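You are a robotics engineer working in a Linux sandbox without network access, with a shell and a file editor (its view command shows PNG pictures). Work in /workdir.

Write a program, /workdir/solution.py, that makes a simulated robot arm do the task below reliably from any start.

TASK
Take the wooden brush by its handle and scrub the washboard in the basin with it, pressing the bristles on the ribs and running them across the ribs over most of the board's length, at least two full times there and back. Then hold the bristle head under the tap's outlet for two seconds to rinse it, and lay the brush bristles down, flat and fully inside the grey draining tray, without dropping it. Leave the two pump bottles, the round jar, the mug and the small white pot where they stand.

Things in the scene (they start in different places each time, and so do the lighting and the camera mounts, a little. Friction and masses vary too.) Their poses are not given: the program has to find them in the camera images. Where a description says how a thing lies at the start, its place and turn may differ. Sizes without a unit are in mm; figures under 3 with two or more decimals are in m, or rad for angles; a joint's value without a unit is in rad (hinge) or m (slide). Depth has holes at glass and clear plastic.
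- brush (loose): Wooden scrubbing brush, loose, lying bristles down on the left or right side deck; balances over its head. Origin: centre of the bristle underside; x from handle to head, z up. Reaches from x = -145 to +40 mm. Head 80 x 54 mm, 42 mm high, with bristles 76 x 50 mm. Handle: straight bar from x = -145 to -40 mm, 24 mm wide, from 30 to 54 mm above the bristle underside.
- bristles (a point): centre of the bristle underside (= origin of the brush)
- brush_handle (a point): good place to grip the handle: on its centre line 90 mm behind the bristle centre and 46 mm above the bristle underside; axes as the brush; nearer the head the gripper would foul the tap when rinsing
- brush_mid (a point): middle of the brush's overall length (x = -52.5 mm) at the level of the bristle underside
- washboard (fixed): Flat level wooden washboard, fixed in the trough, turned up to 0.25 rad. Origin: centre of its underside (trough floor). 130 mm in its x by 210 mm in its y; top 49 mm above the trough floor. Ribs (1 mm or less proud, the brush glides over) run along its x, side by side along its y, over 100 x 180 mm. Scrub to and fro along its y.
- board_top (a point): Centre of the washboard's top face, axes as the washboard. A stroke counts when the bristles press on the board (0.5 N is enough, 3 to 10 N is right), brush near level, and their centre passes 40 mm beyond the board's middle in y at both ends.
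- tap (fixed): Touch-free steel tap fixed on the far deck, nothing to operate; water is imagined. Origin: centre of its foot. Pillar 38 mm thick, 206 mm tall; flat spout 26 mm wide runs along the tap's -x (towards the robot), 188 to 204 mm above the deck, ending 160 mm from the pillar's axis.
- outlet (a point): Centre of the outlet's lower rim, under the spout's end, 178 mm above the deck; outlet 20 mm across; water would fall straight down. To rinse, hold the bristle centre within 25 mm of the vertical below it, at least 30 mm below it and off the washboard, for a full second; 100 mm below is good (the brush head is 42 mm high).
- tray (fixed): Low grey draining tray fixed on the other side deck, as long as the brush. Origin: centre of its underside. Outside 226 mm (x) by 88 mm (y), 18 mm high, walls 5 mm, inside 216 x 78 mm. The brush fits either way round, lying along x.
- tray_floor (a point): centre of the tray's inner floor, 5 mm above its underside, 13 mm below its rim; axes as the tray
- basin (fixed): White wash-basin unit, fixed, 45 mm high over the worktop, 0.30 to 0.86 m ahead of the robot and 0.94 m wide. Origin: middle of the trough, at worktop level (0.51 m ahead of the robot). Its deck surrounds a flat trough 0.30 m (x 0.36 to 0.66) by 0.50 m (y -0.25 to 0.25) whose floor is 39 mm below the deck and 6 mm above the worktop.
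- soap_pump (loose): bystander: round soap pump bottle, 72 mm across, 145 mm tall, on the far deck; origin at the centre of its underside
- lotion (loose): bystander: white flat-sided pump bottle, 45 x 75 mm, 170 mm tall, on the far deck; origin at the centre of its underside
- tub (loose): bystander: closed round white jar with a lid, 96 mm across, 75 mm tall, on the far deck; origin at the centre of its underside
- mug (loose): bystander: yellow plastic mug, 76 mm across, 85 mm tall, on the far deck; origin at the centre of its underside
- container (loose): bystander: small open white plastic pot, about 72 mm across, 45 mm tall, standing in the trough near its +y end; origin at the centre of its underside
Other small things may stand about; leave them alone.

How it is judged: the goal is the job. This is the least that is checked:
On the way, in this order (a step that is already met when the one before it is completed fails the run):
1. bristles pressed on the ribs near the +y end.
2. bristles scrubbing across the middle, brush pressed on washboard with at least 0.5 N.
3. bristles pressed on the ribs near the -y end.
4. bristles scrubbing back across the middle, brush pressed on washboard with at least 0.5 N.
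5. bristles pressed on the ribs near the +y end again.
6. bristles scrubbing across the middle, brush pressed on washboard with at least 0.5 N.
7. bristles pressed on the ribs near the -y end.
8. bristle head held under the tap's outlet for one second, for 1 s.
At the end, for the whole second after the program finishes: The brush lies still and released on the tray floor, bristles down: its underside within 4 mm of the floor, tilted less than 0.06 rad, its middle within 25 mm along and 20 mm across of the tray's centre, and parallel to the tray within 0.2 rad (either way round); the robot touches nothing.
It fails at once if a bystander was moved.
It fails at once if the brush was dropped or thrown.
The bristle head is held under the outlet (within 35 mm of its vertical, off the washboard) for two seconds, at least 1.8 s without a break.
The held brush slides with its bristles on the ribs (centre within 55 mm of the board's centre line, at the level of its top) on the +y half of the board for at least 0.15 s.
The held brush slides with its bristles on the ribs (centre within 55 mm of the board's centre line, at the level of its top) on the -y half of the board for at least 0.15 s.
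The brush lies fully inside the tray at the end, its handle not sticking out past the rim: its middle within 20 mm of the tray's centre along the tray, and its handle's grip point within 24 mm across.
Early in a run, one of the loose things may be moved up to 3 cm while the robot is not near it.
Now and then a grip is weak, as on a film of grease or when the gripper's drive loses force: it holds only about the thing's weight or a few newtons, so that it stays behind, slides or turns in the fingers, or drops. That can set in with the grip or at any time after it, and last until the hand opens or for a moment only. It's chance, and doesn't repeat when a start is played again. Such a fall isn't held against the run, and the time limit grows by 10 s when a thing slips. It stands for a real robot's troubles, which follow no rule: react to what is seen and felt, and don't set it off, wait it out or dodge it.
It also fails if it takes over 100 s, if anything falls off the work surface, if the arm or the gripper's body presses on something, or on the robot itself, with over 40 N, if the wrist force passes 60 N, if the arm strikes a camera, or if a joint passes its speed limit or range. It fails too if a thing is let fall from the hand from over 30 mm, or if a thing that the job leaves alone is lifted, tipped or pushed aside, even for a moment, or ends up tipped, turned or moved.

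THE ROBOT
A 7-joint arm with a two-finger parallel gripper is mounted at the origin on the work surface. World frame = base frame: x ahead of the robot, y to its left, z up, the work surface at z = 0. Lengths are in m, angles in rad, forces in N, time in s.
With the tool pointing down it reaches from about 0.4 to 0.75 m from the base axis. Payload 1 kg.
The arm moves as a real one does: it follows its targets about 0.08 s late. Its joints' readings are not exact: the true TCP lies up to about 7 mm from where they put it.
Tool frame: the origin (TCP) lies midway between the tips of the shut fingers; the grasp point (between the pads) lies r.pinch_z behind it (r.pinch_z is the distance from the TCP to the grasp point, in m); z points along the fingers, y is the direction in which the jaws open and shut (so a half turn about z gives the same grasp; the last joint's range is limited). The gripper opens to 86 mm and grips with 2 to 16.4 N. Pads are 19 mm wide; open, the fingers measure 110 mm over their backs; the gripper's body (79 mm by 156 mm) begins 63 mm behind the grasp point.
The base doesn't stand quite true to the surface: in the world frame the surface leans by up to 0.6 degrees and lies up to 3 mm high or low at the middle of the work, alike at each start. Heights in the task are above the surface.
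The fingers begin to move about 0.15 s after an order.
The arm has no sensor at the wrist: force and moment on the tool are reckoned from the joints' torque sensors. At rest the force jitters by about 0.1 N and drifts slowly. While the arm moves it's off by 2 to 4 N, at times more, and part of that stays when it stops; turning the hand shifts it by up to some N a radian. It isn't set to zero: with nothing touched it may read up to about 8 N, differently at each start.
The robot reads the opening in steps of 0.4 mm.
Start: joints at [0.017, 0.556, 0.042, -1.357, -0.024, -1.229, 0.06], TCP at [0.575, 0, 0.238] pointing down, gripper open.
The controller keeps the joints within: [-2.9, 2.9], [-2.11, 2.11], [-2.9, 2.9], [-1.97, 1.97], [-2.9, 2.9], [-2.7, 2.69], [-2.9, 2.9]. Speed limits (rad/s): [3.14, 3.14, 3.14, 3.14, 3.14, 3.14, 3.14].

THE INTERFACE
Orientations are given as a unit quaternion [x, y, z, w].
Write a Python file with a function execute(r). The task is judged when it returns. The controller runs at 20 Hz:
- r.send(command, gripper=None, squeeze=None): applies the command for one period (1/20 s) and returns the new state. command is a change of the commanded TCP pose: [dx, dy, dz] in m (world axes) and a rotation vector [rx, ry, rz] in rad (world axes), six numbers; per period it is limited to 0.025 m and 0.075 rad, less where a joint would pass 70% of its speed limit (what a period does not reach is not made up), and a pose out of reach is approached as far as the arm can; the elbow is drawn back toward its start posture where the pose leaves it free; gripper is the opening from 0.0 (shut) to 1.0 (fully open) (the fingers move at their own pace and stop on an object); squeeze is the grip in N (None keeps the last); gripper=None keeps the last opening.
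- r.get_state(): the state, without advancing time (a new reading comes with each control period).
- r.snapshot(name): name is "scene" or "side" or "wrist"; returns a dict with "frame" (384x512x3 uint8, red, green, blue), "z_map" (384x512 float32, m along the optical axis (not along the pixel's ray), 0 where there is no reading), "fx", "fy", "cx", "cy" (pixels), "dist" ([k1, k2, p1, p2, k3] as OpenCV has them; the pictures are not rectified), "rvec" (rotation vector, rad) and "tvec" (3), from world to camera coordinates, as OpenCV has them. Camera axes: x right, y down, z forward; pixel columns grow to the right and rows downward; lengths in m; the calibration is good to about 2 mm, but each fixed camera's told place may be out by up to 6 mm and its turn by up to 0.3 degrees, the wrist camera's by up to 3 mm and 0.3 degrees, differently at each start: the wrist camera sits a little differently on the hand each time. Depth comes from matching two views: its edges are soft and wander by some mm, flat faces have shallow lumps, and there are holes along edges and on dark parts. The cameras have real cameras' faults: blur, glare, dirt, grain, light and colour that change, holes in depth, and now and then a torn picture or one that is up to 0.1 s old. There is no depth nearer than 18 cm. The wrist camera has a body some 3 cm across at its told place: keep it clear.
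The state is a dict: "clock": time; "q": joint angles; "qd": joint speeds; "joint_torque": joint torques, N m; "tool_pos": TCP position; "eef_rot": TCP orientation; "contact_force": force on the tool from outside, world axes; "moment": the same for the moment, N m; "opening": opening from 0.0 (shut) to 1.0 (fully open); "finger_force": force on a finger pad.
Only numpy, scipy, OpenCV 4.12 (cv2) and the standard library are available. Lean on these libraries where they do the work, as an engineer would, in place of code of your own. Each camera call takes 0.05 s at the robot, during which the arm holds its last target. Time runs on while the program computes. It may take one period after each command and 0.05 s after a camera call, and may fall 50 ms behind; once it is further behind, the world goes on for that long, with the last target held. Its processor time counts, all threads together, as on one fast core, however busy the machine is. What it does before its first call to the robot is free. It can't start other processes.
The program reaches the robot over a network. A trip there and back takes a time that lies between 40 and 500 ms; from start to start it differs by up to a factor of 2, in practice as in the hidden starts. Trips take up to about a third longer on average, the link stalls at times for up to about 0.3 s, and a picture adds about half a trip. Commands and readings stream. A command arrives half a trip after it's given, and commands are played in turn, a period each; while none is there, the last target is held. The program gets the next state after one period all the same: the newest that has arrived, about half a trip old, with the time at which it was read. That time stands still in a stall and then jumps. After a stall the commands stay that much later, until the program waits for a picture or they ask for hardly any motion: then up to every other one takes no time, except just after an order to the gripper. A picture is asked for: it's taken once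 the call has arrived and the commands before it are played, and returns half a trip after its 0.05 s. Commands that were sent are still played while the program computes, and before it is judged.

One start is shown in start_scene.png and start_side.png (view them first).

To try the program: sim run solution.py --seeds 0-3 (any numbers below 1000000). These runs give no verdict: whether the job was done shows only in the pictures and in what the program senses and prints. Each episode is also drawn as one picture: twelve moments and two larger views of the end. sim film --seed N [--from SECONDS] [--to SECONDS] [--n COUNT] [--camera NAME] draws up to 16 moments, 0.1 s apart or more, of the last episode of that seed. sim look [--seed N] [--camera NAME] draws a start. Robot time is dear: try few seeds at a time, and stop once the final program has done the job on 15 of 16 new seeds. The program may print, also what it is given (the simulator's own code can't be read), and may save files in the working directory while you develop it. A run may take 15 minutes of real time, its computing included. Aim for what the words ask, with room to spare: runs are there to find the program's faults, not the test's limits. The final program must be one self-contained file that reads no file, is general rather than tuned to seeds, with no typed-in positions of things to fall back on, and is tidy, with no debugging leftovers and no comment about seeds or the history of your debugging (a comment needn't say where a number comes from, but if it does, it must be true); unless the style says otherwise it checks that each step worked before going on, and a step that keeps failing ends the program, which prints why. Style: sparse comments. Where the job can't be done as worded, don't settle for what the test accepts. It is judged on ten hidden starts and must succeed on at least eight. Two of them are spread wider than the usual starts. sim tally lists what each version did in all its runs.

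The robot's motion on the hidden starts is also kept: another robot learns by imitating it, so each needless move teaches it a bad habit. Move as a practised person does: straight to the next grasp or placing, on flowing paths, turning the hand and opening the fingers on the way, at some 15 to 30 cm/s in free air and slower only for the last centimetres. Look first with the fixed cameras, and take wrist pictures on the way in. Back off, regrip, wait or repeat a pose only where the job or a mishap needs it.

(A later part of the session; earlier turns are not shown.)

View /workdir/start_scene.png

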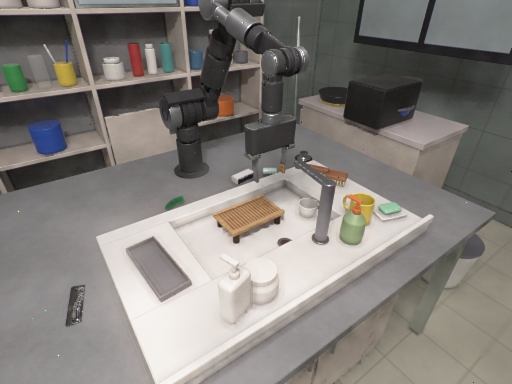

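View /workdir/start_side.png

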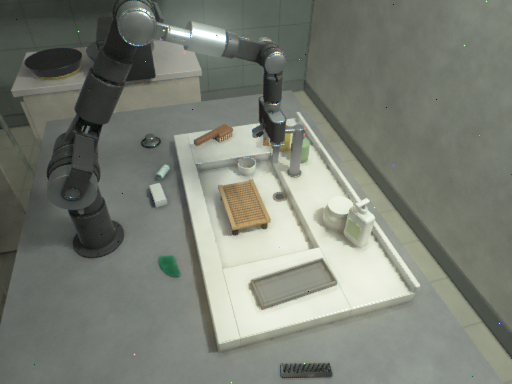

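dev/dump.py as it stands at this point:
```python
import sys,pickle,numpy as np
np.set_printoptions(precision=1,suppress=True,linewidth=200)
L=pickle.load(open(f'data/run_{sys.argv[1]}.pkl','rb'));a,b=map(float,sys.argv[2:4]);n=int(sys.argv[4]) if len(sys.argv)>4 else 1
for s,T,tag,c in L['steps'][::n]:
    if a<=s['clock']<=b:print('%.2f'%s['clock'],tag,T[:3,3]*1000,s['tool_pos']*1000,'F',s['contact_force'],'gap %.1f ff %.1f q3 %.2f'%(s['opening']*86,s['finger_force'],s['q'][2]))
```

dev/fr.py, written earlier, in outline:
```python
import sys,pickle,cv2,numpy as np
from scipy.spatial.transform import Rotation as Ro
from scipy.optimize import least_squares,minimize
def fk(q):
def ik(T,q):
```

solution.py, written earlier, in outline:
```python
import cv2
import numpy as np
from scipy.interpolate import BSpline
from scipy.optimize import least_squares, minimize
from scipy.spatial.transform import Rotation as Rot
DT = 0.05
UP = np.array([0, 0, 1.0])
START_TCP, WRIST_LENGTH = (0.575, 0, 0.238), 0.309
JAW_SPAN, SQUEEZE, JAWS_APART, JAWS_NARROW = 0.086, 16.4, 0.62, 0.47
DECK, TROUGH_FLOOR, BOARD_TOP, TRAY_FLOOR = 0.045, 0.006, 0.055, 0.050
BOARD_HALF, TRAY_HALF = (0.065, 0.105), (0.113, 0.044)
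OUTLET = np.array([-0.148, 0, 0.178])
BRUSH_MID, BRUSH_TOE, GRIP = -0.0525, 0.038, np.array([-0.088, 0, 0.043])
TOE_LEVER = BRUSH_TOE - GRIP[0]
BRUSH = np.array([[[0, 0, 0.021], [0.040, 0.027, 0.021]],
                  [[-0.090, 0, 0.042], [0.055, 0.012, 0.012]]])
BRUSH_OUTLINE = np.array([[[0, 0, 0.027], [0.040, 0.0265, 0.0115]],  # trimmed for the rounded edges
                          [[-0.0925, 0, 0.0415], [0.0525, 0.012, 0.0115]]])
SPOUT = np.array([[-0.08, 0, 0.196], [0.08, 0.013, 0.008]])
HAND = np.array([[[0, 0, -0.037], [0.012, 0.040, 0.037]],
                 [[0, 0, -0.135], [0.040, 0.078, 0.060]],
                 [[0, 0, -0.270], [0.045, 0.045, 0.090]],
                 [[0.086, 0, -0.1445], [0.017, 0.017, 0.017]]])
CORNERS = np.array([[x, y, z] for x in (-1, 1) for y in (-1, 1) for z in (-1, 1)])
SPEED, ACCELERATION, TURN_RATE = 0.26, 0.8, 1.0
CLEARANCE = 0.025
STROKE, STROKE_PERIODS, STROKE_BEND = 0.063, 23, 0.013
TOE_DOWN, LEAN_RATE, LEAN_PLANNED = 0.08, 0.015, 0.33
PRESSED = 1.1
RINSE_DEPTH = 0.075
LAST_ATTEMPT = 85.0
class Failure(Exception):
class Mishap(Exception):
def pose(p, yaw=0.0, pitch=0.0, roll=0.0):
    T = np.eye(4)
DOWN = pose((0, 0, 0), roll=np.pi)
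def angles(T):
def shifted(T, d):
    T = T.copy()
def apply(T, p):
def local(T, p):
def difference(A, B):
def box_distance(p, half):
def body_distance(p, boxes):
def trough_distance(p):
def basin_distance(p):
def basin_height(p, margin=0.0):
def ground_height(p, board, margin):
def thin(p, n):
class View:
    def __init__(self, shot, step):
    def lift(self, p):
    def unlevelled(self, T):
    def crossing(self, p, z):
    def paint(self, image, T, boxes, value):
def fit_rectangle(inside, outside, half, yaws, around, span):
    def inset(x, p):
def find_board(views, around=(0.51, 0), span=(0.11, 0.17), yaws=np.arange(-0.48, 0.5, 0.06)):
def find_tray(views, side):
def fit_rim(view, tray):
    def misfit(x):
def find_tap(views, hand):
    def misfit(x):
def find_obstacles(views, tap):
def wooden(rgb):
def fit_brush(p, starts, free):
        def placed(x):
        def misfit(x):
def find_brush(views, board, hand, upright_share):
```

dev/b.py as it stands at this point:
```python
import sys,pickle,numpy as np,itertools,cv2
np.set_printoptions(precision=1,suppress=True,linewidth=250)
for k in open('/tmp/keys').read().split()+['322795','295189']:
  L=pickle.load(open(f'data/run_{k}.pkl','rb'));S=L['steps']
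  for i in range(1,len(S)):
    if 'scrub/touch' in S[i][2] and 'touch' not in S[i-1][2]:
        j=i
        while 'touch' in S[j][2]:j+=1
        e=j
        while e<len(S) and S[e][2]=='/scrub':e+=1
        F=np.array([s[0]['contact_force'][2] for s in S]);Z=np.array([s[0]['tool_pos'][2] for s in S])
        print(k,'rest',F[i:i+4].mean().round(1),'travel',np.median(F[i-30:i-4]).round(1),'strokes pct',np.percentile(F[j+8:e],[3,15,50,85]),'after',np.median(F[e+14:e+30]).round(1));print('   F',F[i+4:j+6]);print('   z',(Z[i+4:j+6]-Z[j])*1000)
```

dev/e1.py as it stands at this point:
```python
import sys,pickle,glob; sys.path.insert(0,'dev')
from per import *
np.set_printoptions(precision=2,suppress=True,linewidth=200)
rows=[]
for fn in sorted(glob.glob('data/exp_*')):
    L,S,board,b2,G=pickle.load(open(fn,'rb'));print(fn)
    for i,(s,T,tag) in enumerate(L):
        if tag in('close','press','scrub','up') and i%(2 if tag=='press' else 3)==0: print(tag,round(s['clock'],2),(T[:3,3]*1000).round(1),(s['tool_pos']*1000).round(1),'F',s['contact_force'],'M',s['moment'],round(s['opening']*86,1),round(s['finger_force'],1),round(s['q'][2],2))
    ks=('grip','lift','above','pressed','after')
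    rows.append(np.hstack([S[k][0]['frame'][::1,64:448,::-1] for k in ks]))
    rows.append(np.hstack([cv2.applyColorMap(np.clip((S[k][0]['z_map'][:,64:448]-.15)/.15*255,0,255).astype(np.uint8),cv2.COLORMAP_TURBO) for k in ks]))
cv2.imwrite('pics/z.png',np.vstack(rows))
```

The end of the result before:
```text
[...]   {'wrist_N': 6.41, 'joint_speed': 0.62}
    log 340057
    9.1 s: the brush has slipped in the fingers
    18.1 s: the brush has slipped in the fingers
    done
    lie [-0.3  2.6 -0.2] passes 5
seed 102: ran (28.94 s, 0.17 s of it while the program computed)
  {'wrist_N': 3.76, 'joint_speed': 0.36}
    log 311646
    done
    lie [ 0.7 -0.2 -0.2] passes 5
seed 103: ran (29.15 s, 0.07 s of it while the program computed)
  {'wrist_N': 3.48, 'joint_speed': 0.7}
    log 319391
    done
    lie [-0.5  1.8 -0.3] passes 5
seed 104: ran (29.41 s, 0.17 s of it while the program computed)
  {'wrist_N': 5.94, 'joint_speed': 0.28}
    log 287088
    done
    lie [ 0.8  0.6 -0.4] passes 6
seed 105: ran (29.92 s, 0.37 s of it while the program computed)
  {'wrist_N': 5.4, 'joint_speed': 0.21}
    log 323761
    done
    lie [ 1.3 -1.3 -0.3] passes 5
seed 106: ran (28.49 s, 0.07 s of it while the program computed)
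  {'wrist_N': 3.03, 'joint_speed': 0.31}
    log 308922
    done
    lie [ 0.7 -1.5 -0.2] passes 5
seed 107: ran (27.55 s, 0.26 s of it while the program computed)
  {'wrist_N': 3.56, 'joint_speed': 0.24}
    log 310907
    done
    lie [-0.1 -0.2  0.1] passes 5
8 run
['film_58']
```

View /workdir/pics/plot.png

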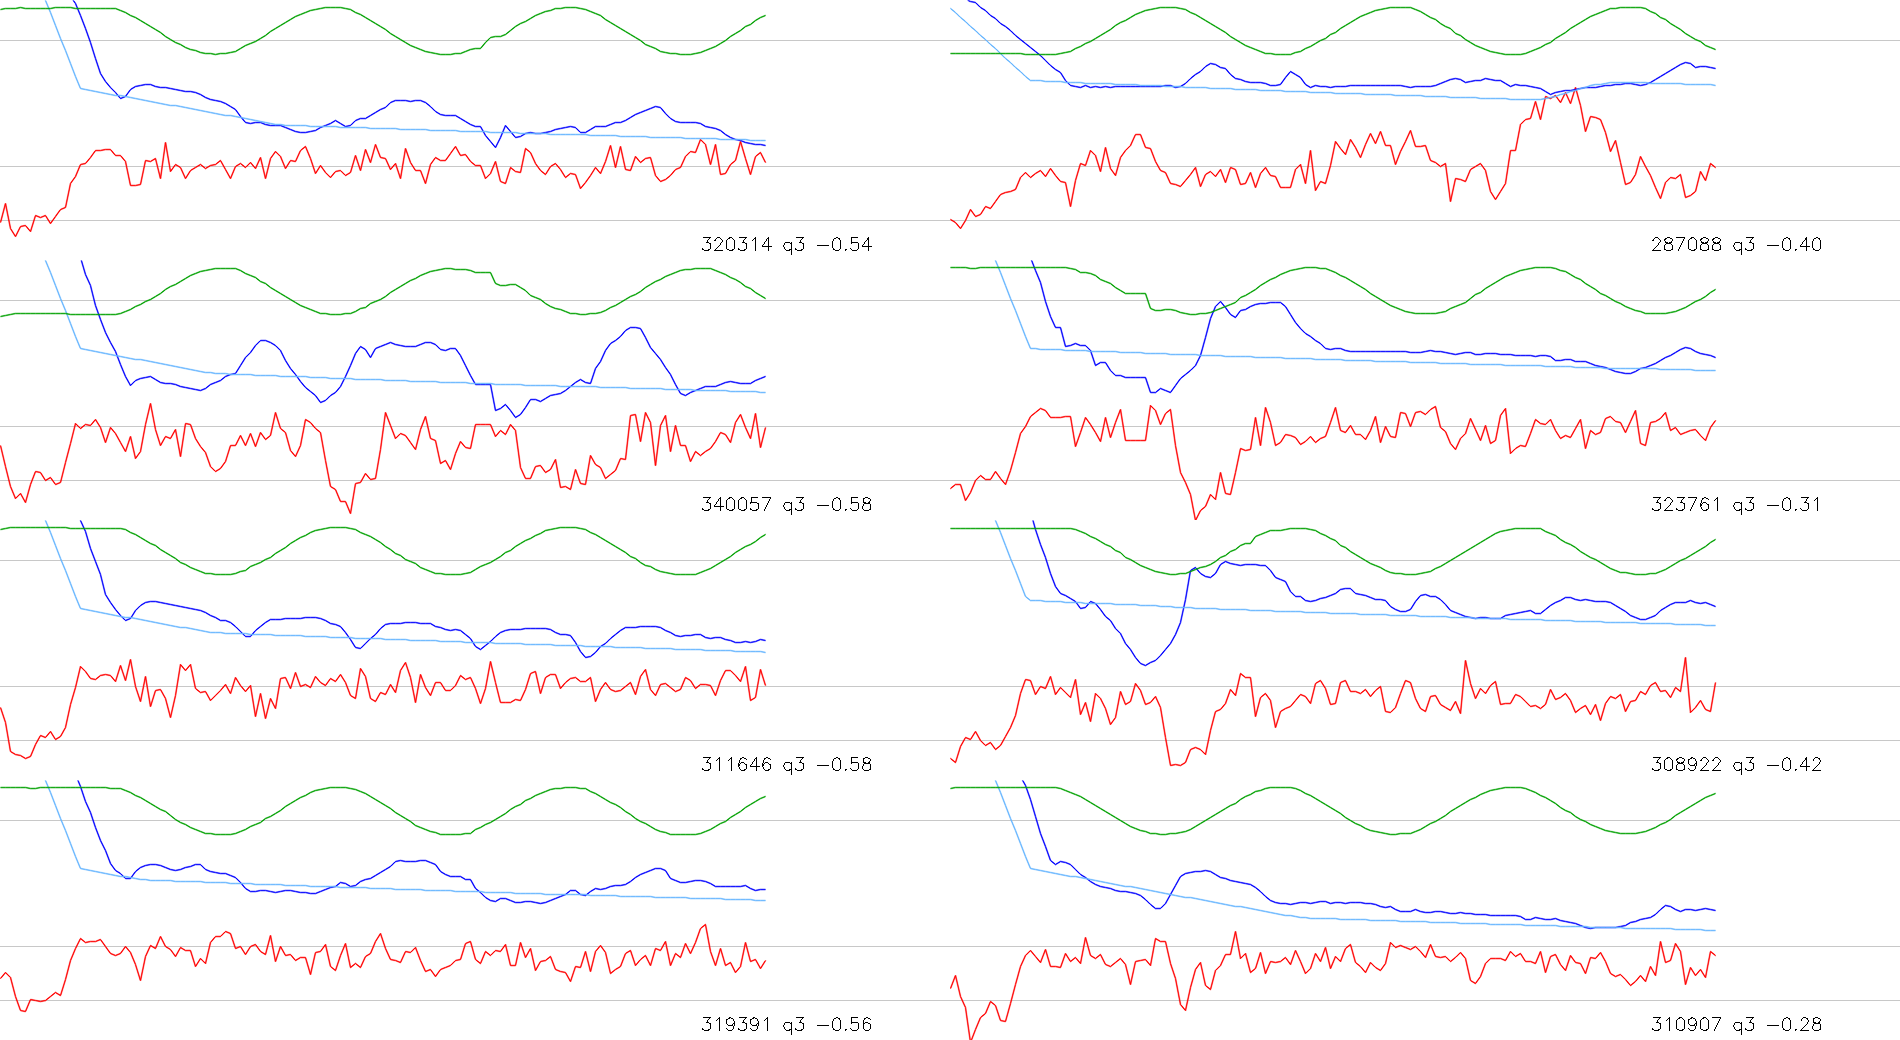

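```bash
cd /workdir; cat > dev/audit.py <<'E'
import sys,pickle,itertools; sys.path.insert(0,'.')
from solution import *
np.set_printoptions(precision=2,suppress=True,linewidth=220)
def tool(s):
    T=np.eye(4);T[:3,:3]=Rot.from_quat(s['eef_rot']).as_matrix();T[:3,3]=s['tool_pos'];return T
rows=[]
for k in open('/tmp/keys').read().split():
    L=pickle.load(open(f'data/run_{k}.pkl','rb'));J=L['job'];S=L['steps'];ob=J['obstacles']
    T=[tool(s[0]) for s in S];t=np.array([s[0]['clock'] for s in S]);P=np.array([x[:3,3] for x in T])
    c=np.array([box_distance(local(x,ob)[:,None]-HAND[:,0],HAND[:,1]).min(0) for x in T]);c[t<2.2,0]=1
    qd=np.array([s[0]['qd'] for s in S]);i,j=np.unravel_index(abs(qd).argmax(),qd.shape)
    on=np.array([s[2]=='/rinse' for s in S]);o=apply(J['tap'],OUTLET);B=np.array([(x@np.linalg.inv(grip_pose(.0115,*J['grip'][:2],0)))[:3,3] for x in T])
    near=(np.linalg.norm(B[:,:2]-o[:2],axis=1)<.025)&(B[:,2]>.1)
    print(k,'clear mm',(c.min(0)*1000).round(),[S[m][2] for m in c.argmin(0)],'qd',j+1,qd[i,j].round(2),S[i][2],'q3min',min(s[0]['q'][2] for s in S).round(2),'rinse %.1f'%(np.ptp(t[near]) if near.any() else 0),'ffmin',round(min(s[0]['finger_force'] for s in S if s[2] in('/scrub','/rinse')),1))
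    im=np.full((200,1500,3),255,np.uint8);C=np.array([s[1][:3,3] for s in S]);v=np.r_[0,np.linalg.norm(np.diff(C,axis=0),axis=1)/.05]
    cv2.polylines(im,[np.c_[t*36,190-v*500].astype(np.int32)],False,(0,0,0))
    cv2.polylines(im,[np.c_[t*36,190-P[:,2]*500].astype(np.int32)],False,(255,0,0))
    im2=np.full((200,400,3),255,np.uint8);f=lambda p:np.c_[200-p[:,1]*400,330-p[:,0]*400].astype(np.int32)
    cv2.polylines(im2,[f(P)],False,(0,0,255));[cv2.circle(im2,tuple(map(int,p)),1,(0,0,0)) for p in f(ob)]
    rows.append(np.hstack([im,im2]))
cv2.imwrite('pics/z.png',np.vstack(rows[:8]))
E
python3 dev/audit.py; python3 -c "
import pickle
print('\n'.join(pickle.load(open('data/run_340057.pkl','rb'))['calls']))"; python3 dev/dump.py 340057 4.5 7 4;python3 dev/dump.py 340057 11 16 6
```

View /workdir/pics/z.png

```text
320314 clear mm [ 58.  30. 100.  42.] ['/rinse', '/rinse', '/scrub', '/rinse'] qd 7 -1.47 /scrub/travel q3min -0.61 rinse 2.7 ffmin 16.4
340057 clear mm [57. 29. 87. 35.] ['/rinse', '/rinse', '/scrub', '/scrub'] qd 7 1.13 /scrub/travel q3min -0.67 rinse 3.1 ffmin 15.9
311646 clear mm [ 58.  30. 104.  45.] ['/rinse', '/rinse', '/rinse', '/rinse'] qd 7 -1.13 /scrub/travel q3min -0.69 rinse 19.8 ffmin 16.4
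319391 clear mm [57. 24. 73. 26.] ['/stow/travel', '/stow/travel', '/scrub', '/scrub'] qd 7 -2.2 /scrub/travel q3min -0.61 rinse 3.1 ffmin 16.2
287088 clear mm [ 56.  28. 105.  47.] ['/rinse', '/rinse', '/rinse', '/rinse'] qd 1 0.87 /scrub/travel q3min -0.51 rinse 2.8 ffmin 16.1
323761 clear mm [50. 32. 74. 24.] ['/pick/travel', '/rinse', '/scrub', '/scrub'] qd 1 0.66 /pick/travel q3min -0.32 rinse 3.2 ffmin 16.4
308922 clear mm [54. 25. 79. 25.] ['/stow/travel', '/stow/travel', '/rinse/travel', '/rinse/travel'] qd 1 0.97 /pick/travel q3min -0.43 rinse 3.1 ffmin 16.3
310907 clear mm [58. 29. 52. 37.] ['/rinse', '/stow/travel', '/rinse/travel', '/scrub/travel'] qd 4 -0.75 /pick/travel q3min -0.28 rinse 18.3 ffmin 16.4
  0.7 find_board [528.8, -16.3, 55.0, -0.022, 0.0, 0.0] 0.99 (18 ms)
  0.7 find_tap [749.7, 63.5, 45.0, -0.056, 0.0, 0.0] 1.00 (8 ms)
  0.7 find_brush [607.1, -300.7, 45.2, 0.415, 0.0, 0.0] 0.96 (20 ms)
  0.7 find_tray [534.7, 337.7, 50.0, -0.068, 0.0, 0.0] 0.59 (16 ms)
  3.5 find_brush [605.7, -295.4, 44.9, 0.409, 0.0, 0.0] 1.00 (19 ms)
  6.4 find_grip [-0.0207, -0.0005, 0.2548, -0.0008] 0.99 (39 ms)
  8.5 touch felt 1.4 cmd -0.8 free -3.36850309855127
 10.4 find_brush [608.9, -296.7, 45.0, 0.414, 0.0, 0.0] 1.00 (17 ms)
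 13.0 find_grip [-0.0023, 0.0017, 0.1747, -0.0008] 0.99 (31 ms)
 15.1 find_grip [0.0098, 0.0017, 0.5227, -0.0014] 0.98 (35 ms)
 19.5 find_brush [514.4, -16.9, 55.0, -0.031, 0.0, 0.0] 1.00 (35 ms)
 22.1 find_grip [-0.0033, 0.0011, 0.2481, -0.0015] 0.99 (22 ms)
 23.5 find_grip [-0.0021, 0.0024, 0.2129, -0.0011] 0.99 (40 ms)
 23.5 find_board [522.3, -6.8, 55.0, -0.01, 0.0, 0.0] 0.47 (28 ms)
 24.9 touch felt 11.9 cmd 6.3 free -2.511107796048874
      passes 5 grip [-0.002  0.    -0.124 -0.001]
 35.9 find_held_head [3.6063, -3.7269, -1.4949] 0.00 (7 ms)
 37.9 find_grip [-0.0003, 0.0021, -0.1021, -0.0004] 0.99 (35 ms)
 37.9 fit_rim [529.3, 340.2, 50.0, -0.062, 0.0, 0.0] 1.00 (16 ms)
 40.0 touch felt 5.3 cmd 2.5 free -2.0898632245421602
 41.9 find_brush [581.6, 339.6, 49.8, -0.059, 0.0, 0.0] 1.00 (19 ms)
 41.9 fit_rim [530.1, 340.9, 50.0, -0.064, 0.0, 0.0] 1.00 (8 ms)
end
4.62 /pick/fingers [ 526.6 -329.6   72.9] [ 526.3 -329.6   75. ] F [ 2.  -3.7 -0.9] gap 86.1 ff 0.0 q3 0.11
4.83 /pick/fingers [ 526.6 -329.6   72.9] [ 527.  -330.    73.5] F [ 0.8 -3.4 -0.1] gap 85.8 ff 0.0 q3 0.11
5.03 /pick/fingers [ 526.6 -329.6   72.9] [ 526.8 -329.9   73.5] F [ 0.5 -2.9 -0.4] gap 57.1 ff 0.0 q3 0.11
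5.22 /pick/fingers [ 526.6 -329.6   72.9] [ 526.8 -329.7   73.4] F [ 1.  -4.2  0.4] gap 25.8 ff 14.9 q3 0.11
5.43 /pick [ 526.6 -329.6   76.4] [ 526.8 -329.7   73.5] F [ 0.9 -4.6  0.6] gap 25.8 ff 14.9 q3 0.10
5.63 /pick [ 526.6 -329.6   99.5] [ 526.6 -329.6   73.5] F [ 1.4 -4.7  0. ] gap 25.8 ff 14.8 q3 0.10
5.83 /pick [ 526.6 -329.6  111.5] [ 521.3 -325.7   84.5] F [ 0.2 -3.1 -4.8] gap 24.0 ff 16.4 q3 0.10
6.48 /pick/lay_down/touch_down [ 526.6 -329.6  111.6] [ 526.6 -329.4  112.2] F [ 0.1 -4.4 -3.2] gap 24.0 ff 16.4 q3 0.10
6.69 /pick/lay_down/touch_down [ 532.9 -327.2  108.3] [ 526.6 -329.3  112.1] F [ 0.3 -3.8 -2.7] gap 24.0 ff 16.4 q3 0.10
6.90 /pick/lay_down/touch_down [ 546.  -322.1   89.1] [ 529.6 -329.7  113.8] F [-0.2 -4.6 -2.2] gap 24.0 ff 16.4 q3 0.10
11.11 /pick [ 529.5 -331.5   75.8] [ 523.1 -334.4  106.6] F [ 1.1 -2.9 -1.5] gap 53.5 ff 0.0 q3 0.10
11.41 /pick/fingers [ 530.  -331.3   72.8] [ 529.8 -331.9   73.8] F [-0.4 -2.9 -0.9] gap 53.5 ff 0.0 q3 0.09
11.70 /pick/fingers [ 530.  -331.3   72.8] [ 530.8 -333.    74. ] F [-0.6 -4.  -0.9] gap 40.6 ff 0.0 q3 0.09
12.01 /pick [ 530.  -331.3   76.3] [ 530.7 -332.3   73.8] F [-0.7 -3.7  0.6] gap 24.0 ff 16.3 q3 0.09
12.30 /pick [ 530.  -331.3  108.7] [ 527.5 -330.2   74.3] F [ 1.8 -4.2 -1.8] gap 24.0 ff 16.2 q3 0.09
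13.05 /scrub/travel [ 530.  -331.3  111.6] [ 530.  -330.8  112.3] F [-0.2 -2.3 -3.1] gap 24.0 ff 16.4 q3 0.10
13.35 /scrub/travel [ 524.7 -315.7  122.8] [ 529.8 -331.   112.3] F [ 0.3 -2.6 -3.5] gap 24.0 ff 16.4 q3 0.10
13.66 /scrub/travel [ 501.3 -247.   125.2] [ 524.7 -306.7  127. ] F [ 0.8 -4.1 -2.4] gap 24.0 ff 16.4 q3 0.09
13.96 /scrub/travel [ 476.2 -173.2  126.5] [ 499.7 -234.   128.3] F [ 0.4 -3.2 -3.6] gap 24.0 ff 16.4 q3 -0.00
14.25 /scrub/travel [ 453.1 -105.3  127.8] [ 477.7 -160.8  130.3] F [ 1.4 -2.7 -2.7] gap 24.0 ff 16.4 q3 -0.11
14.56 /scrub/travel [444.1 -78.6 128.3] [455.5 -98.8 133.3] F [ 1.4 -1.8 -0.7] gap 26.6 ff 14.6 q3 -0.18
15.25 /scrub/lay_down/travel [443.9 -78.2 129.5] [445.5 -78.7 131. ] F [ 2.5 -3.   1.8] gap 24.0 ff 16.4 q3 -0.21
15.56 /scrub/lay_down/travel [444.6 -73.6 158.7] [441.6 -77.7 129.9] F [ 2.8 -3.1  0.8] gap 24.0 ff 16.4 q3 -0.21
15.85 /scrub/lay_down/travel [450.4 -31.9 160.6] [441.9 -69.7 158.3] F [ 0.5 -2.6 -0.6] gap 24.0 ff 16.4 q3 -0.22
```

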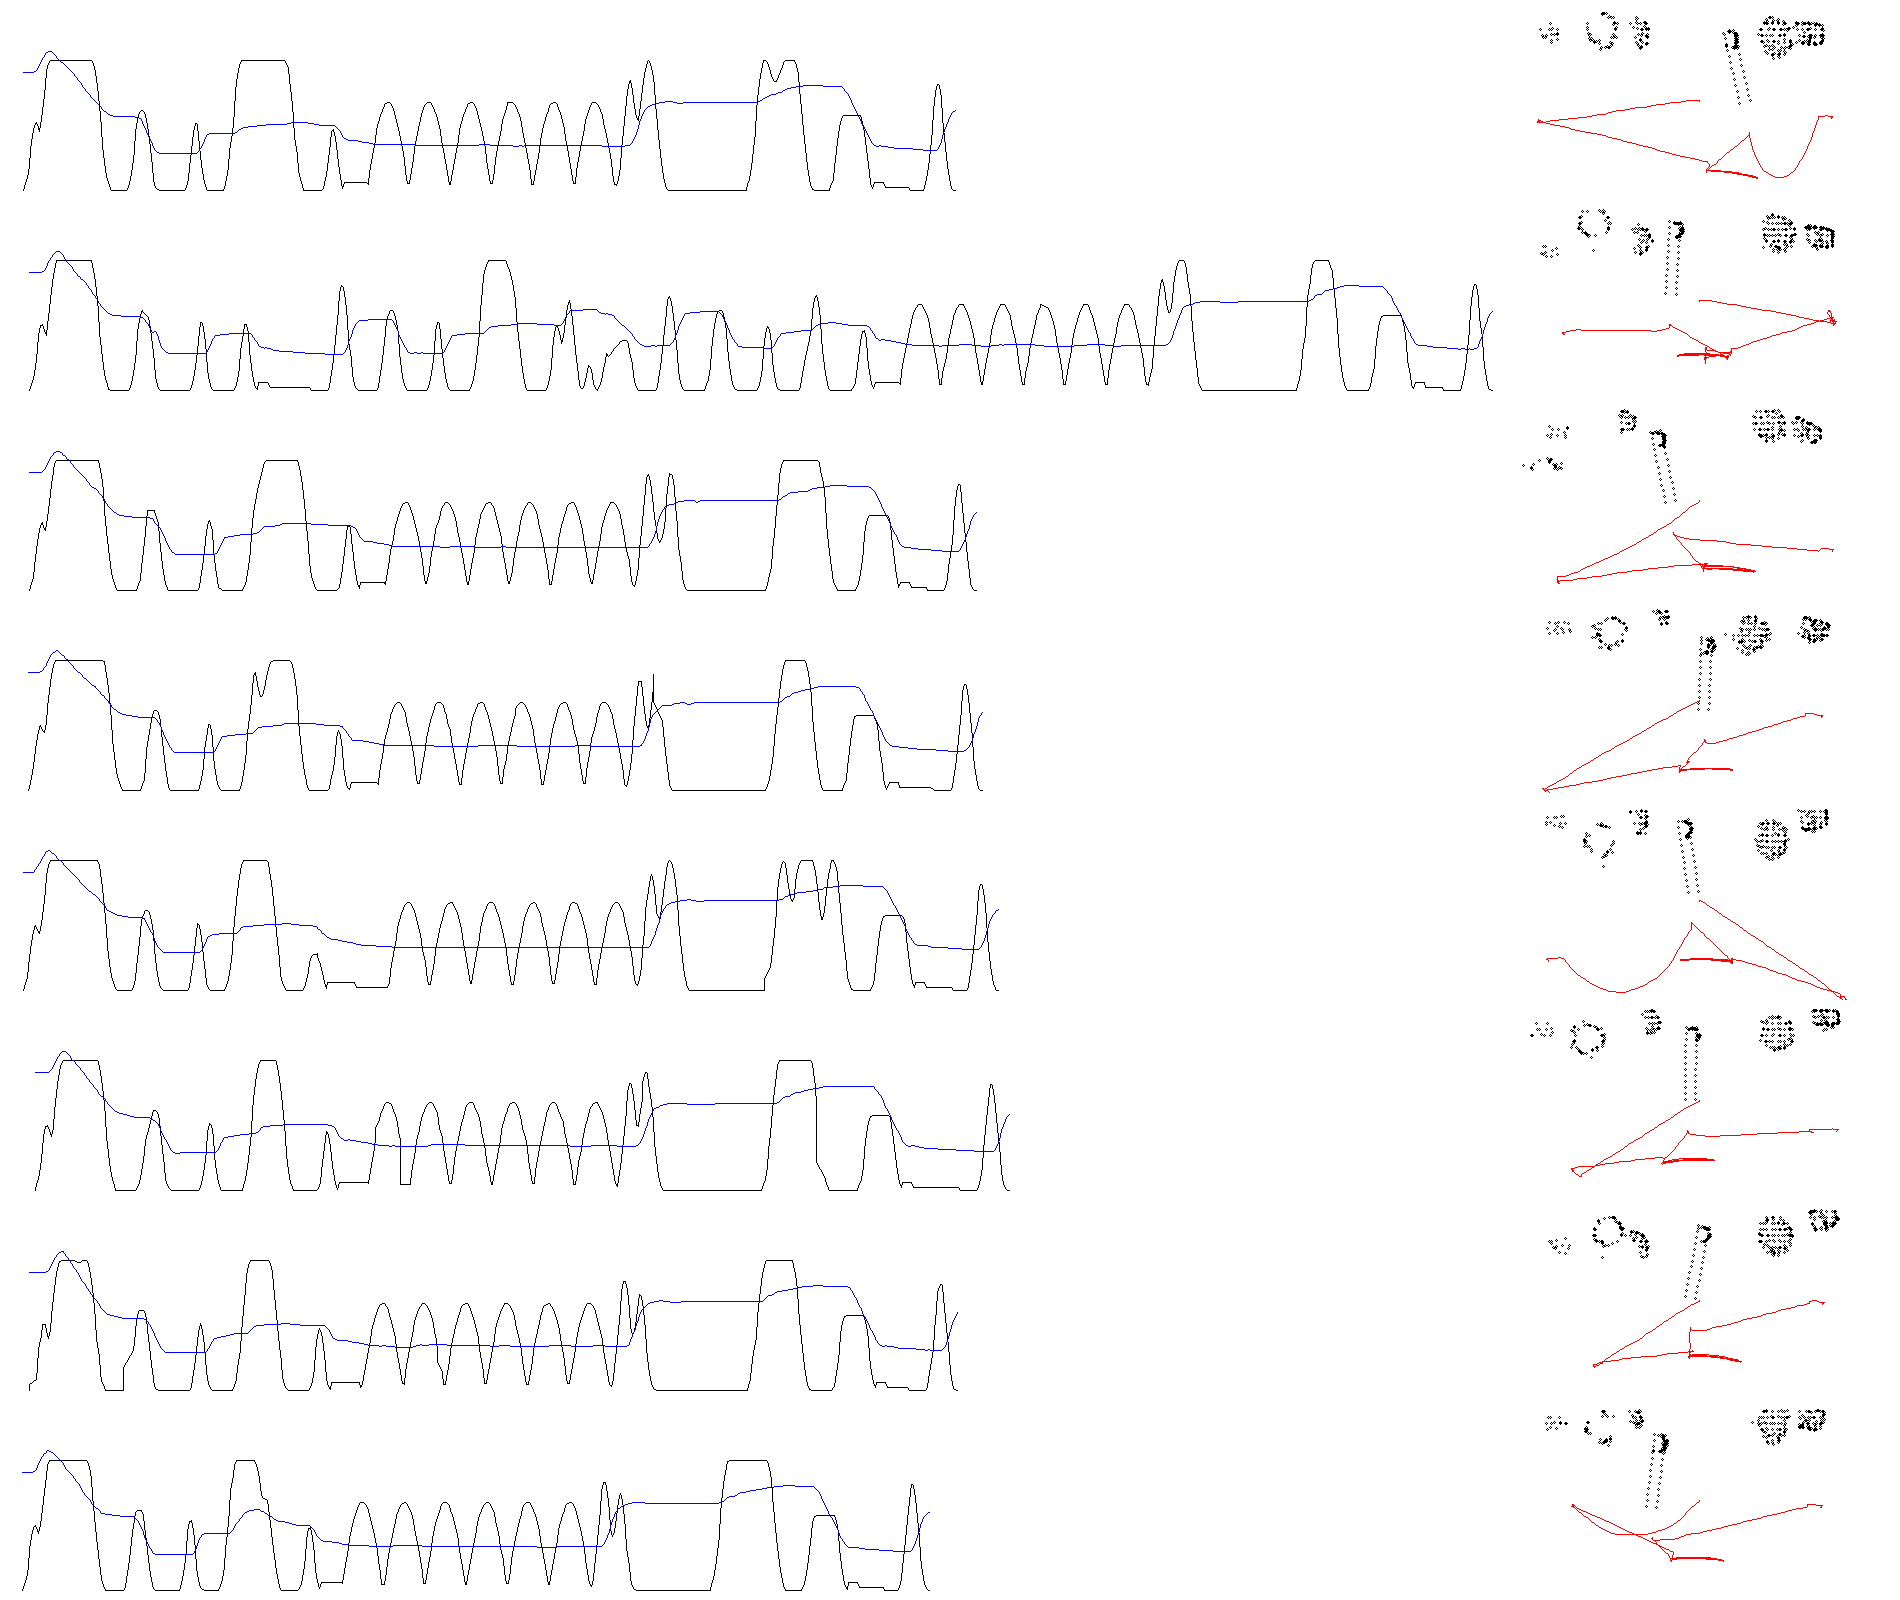

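```bash
cd /workdir; cat > dev/col.py <<'E'
import sys,pickle,glob; sys.path[:0]=['.','dev']
from solution import *
from fr import fk
np.set_printoptions(precision=2,suppress=True,linewidth=220)
H=shifted(DOWN,START_TCP)
def stat(v,b):
    q=local(b,v.p);m=(body_distance(q,BRUSH)<.008)&(q[:,2]>.032);c=v.rgb[m]
    if m.sum()<10:return '   none'
    r,g,bb=c.T;return '%4d wood %.2f r/g %.2f r/b %.2f g/b %.2f'%(m.sum(),wooden(c).mean(),np.median(r/g),np.median(r/bb),np.median(g/bb))
for fn in sorted(glob.glob('data/run_*')):
    L=pickle.load(open(fn,'rb'));V=[View(x[1],1) for x in L['shots'][:2]];B=find_board(V)[0];b=find_brush(V,B,H,0)[0]
    w=View(L['shots'][2][1],2);b2=find_brush([w],B,H,0)[0]
    print(fn[9:15],stat(V[0],b),'|',stat(V[1],b),'|',stat(w,b2))
from scipy.optimize import minimize
for q3 in(0,-.5,-1,-1.3,-1.57,-1.9):
    best=[]
    for q2 in np.arange(0.2,1.8,.002):
        p,R,J=fk([0,q2,q3,-1.97,0,0,0]);w=p-R[:,2]*.3092
        best.append((abs(w[2]-.395),np.hypot(*w[:2]),q2))
    print(q3,np.array(min(best)).round(3).tolist())
E
python3 dev/col.py
cat > dev/bow.py <<'E'
import sys,pickle; sys.path[:0]=['.','dev']
from solution import *
np.set_printoptions(precision=0,suppress=True,linewidth=220)
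for k in('320314','287088'):
    L=pickle.load(open(f'data/run_{k}.pkl','rb'));S=L['steps'];i=[n for n,s in enumerate(S) if s[2]=='/stow/travel']
    j=Job.__new__(Job);j.__dict__.update(L['job']);j.grip=j.grip+(0,0,.025,0)
    class A:holding=True;command=S[i[0]-1][1]
    j.arm=A;start=A.command;goal=S[i[-1]][1];first=[start[:3,3]+(-.012,0,.012)];a,b=first[0],goal[:3,3]
    for back,rise in((0,0),(.025,0),(.05,0),(.08,0),(.12,0)):
        print(k,back,j.clearance(curve(start,first+[a+w*(b-a)+(-back,0,rise) for w in(.25,.75)],goal,20))*1000)
E
python3 dev/bow.py
```

```text
287088  420 wood 1.00 r/g 1.40 r/b 1.79 g/b 1.28 |  754 wood 0.82 r/g 1.20 r/b 1.54 g/b 1.28 | 4714 wood 0.99 r/g 1.33 r/b 1.65 g/b 1.24
295189  511 wood 0.25 r/g 1.15 r/b 1.26 g/b 1.09 |  696 wood 0.44 r/g 1.17 r/b 1.37 g/b 1.18 | 5399 wood 0.96 r/g 1.25 r/b 1.51 g/b 1.20
302070  215 wood 0.98 r/g 1.23 r/b 1.39 g/b 1.13 |  231 wood 0.95 r/g 1.35 r/b 1.68 g/b 1.25 | 4889 wood 0.99 r/g 1.33 r/b 1.68 g/b 1.27
304961  459 wood 1.00 r/g 1.35 r/b 1.75 g/b 1.30 |  812 wood 0.89 r/g 1.22 r/b 1.42 g/b 1.16 | 3913 wood 0.96 r/g 1.26 r/b 1.51 g/b 1.20
306404   80 wood 0.95 r/g 1.25 r/b 1.46 g/b 1.17 |  213 wood 0.72 r/g 1.24 r/b 1.48 g/b 1.22 | 5117 wood 0.98 r/g 1.27 r/b 1.55 g/b 1.21
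308922  222 wood 1.00 r/g 1.37 r/b 1.86 g/b 1.36 |  233 wood 0.52 r/g 1.19 r/b 1.31 g/b 1.11 | 5131 wood 0.99 r/g 1.28 r/b 1.59 g/b 1.24
310907  119 wood 1.00 r/g 1.45 r/b 1.94 g/b 1.33 |  121 wood 1.00 r/g 1.40 r/b 1.80 g/b 1.28 | 4806 wood 0.99 r/g 1.38 r/b 1.76 g/b 1.28
311646  233 wood 1.00 r/g 1.47 r/b 2.18 g/b 1.48 |  243 wood 0.98 r/g 1.33 r/b 1.77 g/b 1.33 | 4995 wood 0.93 r/g 1.25 r/b 1.52 g/b 1.21
319391  154 wood 1.00 r/g 1.32 r/b 1.66 g/b 1.25 |  236 wood 1.00 r/g 1.35 r/b 1.78 g/b 1.31 | 5136 wood 0.98 r/g 1.27 r/b 1.57 g/b 1.24
319549  166 wood 0.99 r/g 1.33 r/b 1.63 g/b 1.23 |  120 wood 0.89 r/g 1.25 r/b 1.50 g/b 1.20 | 5097 wood 0.98 r/g 1.29 r/b 1.61 g/b 1.24
320314  177 wood 1.00 r/g 1.27 r/b 1.53 g/b 1.20 |  184 wood 0.99 r/g 1.30 r/b 1.60 g/b 1.24 | 4920 wood 0.97 r/g 1.30 r/b 1.63 g/b 1.25
322795  491 wood 1.00 r/g 1.34 r/b 1.64 g/b 1.22 |  674 wood 0.96 r/g 1.25 r/b 1.56 g/b 1.24 | 4615 wood 0.98 r/g 1.29 r/b 1.51 g/b 1.17
323761  223 wood 1.00 r/g 1.37 r/b 1.78 g/b 1.30 |  224 wood 1.00 r/g 1.29 r/b 1.62 g/b 1.26 | 4203 wood 0.99 r/g 1.30 r/b 1.59 g/b 1.22
333505  585 wood 0.99 r/g 1.40 r/b 2.02 g/b 1.44 |  814 wood 1.00 r/g 1.32 r/b 1.71 g/b 1.28 | 4080 wood 0.92 r/g 1.25 r/b 1.49 g/b 1.20
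334593  202 wood 0.99 r/g 1.43 r/b 2.03 g/b 1.42 |  216 wood 0.98 r/g 1.30 r/b 1.60 g/b 1.23 | 4810 wood 0.99 r/g 1.33 r/b 1.76 g/b 1.32
340057  616 wood 0.99 r/g 1.33 r/b 1.64 g/b 1.23 |  561 wood 0.99 r/g 1.30 r/b 1.60 g/b 1.23 | 4574 wood 0.97 r/g 1.31 r/b 1.63 g/b 1.25
0 [0.0, 0.439, 0.522]
-0.5 [0.0, 0.408, 0.654]
-1 [0.0, 0.39, 0.982]
-1.3 [0.0, 0.388, 1.294]
-1.57 [0.0, 0.393, 1.588]
-1.9 [0.027, 0.397, 1.798]
320314 0 [31. 26. 21. 19. 18. 17. 20. 24. 31. 37. 36. 36. 38. 42. 48. 55. 63. 59. 56. 54.]
320314 0.025 [31. 26. 21. 19. 18. 17. 18. 23. 31. 39. 48. 57. 57. 59. 62. 65. 70. 76. 60. 54.]
320314 0.05 [31. 26. 21. 19. 19. 18. 17. 20. 28. 38. 48. 58. 68. 75. 74. 75. 77. 80. 84. 54.]
320314 0.08 [31. 26. 22. 20. 19. 23. 29. 33. 39. 46. 53. 61. 69. 78. 87. 85. 83. 84. 86. 54.]
320314 0.12 [  31.   25.   22.   20.   25.   37.   52. 1000. 1000. 1000. 1000. 1000. 1000. 1000.   88.   96.   91.   88.   87.   54.]
287088 0 [  30.   22.   19.   17.   23.   37.   51.   66.   81.   97. 1000. 1000. 1000. 1000. 1000. 1000. 1000. 1000. 1000. 1000.]
287088 0.025 [  30.   23.   19.   18.   21.   34.   48.   63.   78. 1000. 1000. 1000. 1000. 1000. 1000. 1000. 1000. 1000. 1000. 1000.]
287088 0.05 [  30.   23.   20.   18.   19.   31.   47.   63. 1000. 1000. 1000. 1000. 1000. 1000. 1000. 1000. 1000. 1000. 1000. 1000.]
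287088 0.08 [  30.   23.   20.   18.   23.   37.   55. 1000. 1000. 1000. 1000. 1000. 1000. 1000. 1000. 1000. 1000. 1000. 1000. 1000.]
287088 0.12 [  30.   23.   20.   20.   34.   53. 1000. 1000. 1000. 1000. 1000. 1000. 1000. 1000. 1000. 1000. 1000. 1000. 1000. 1000.]
```

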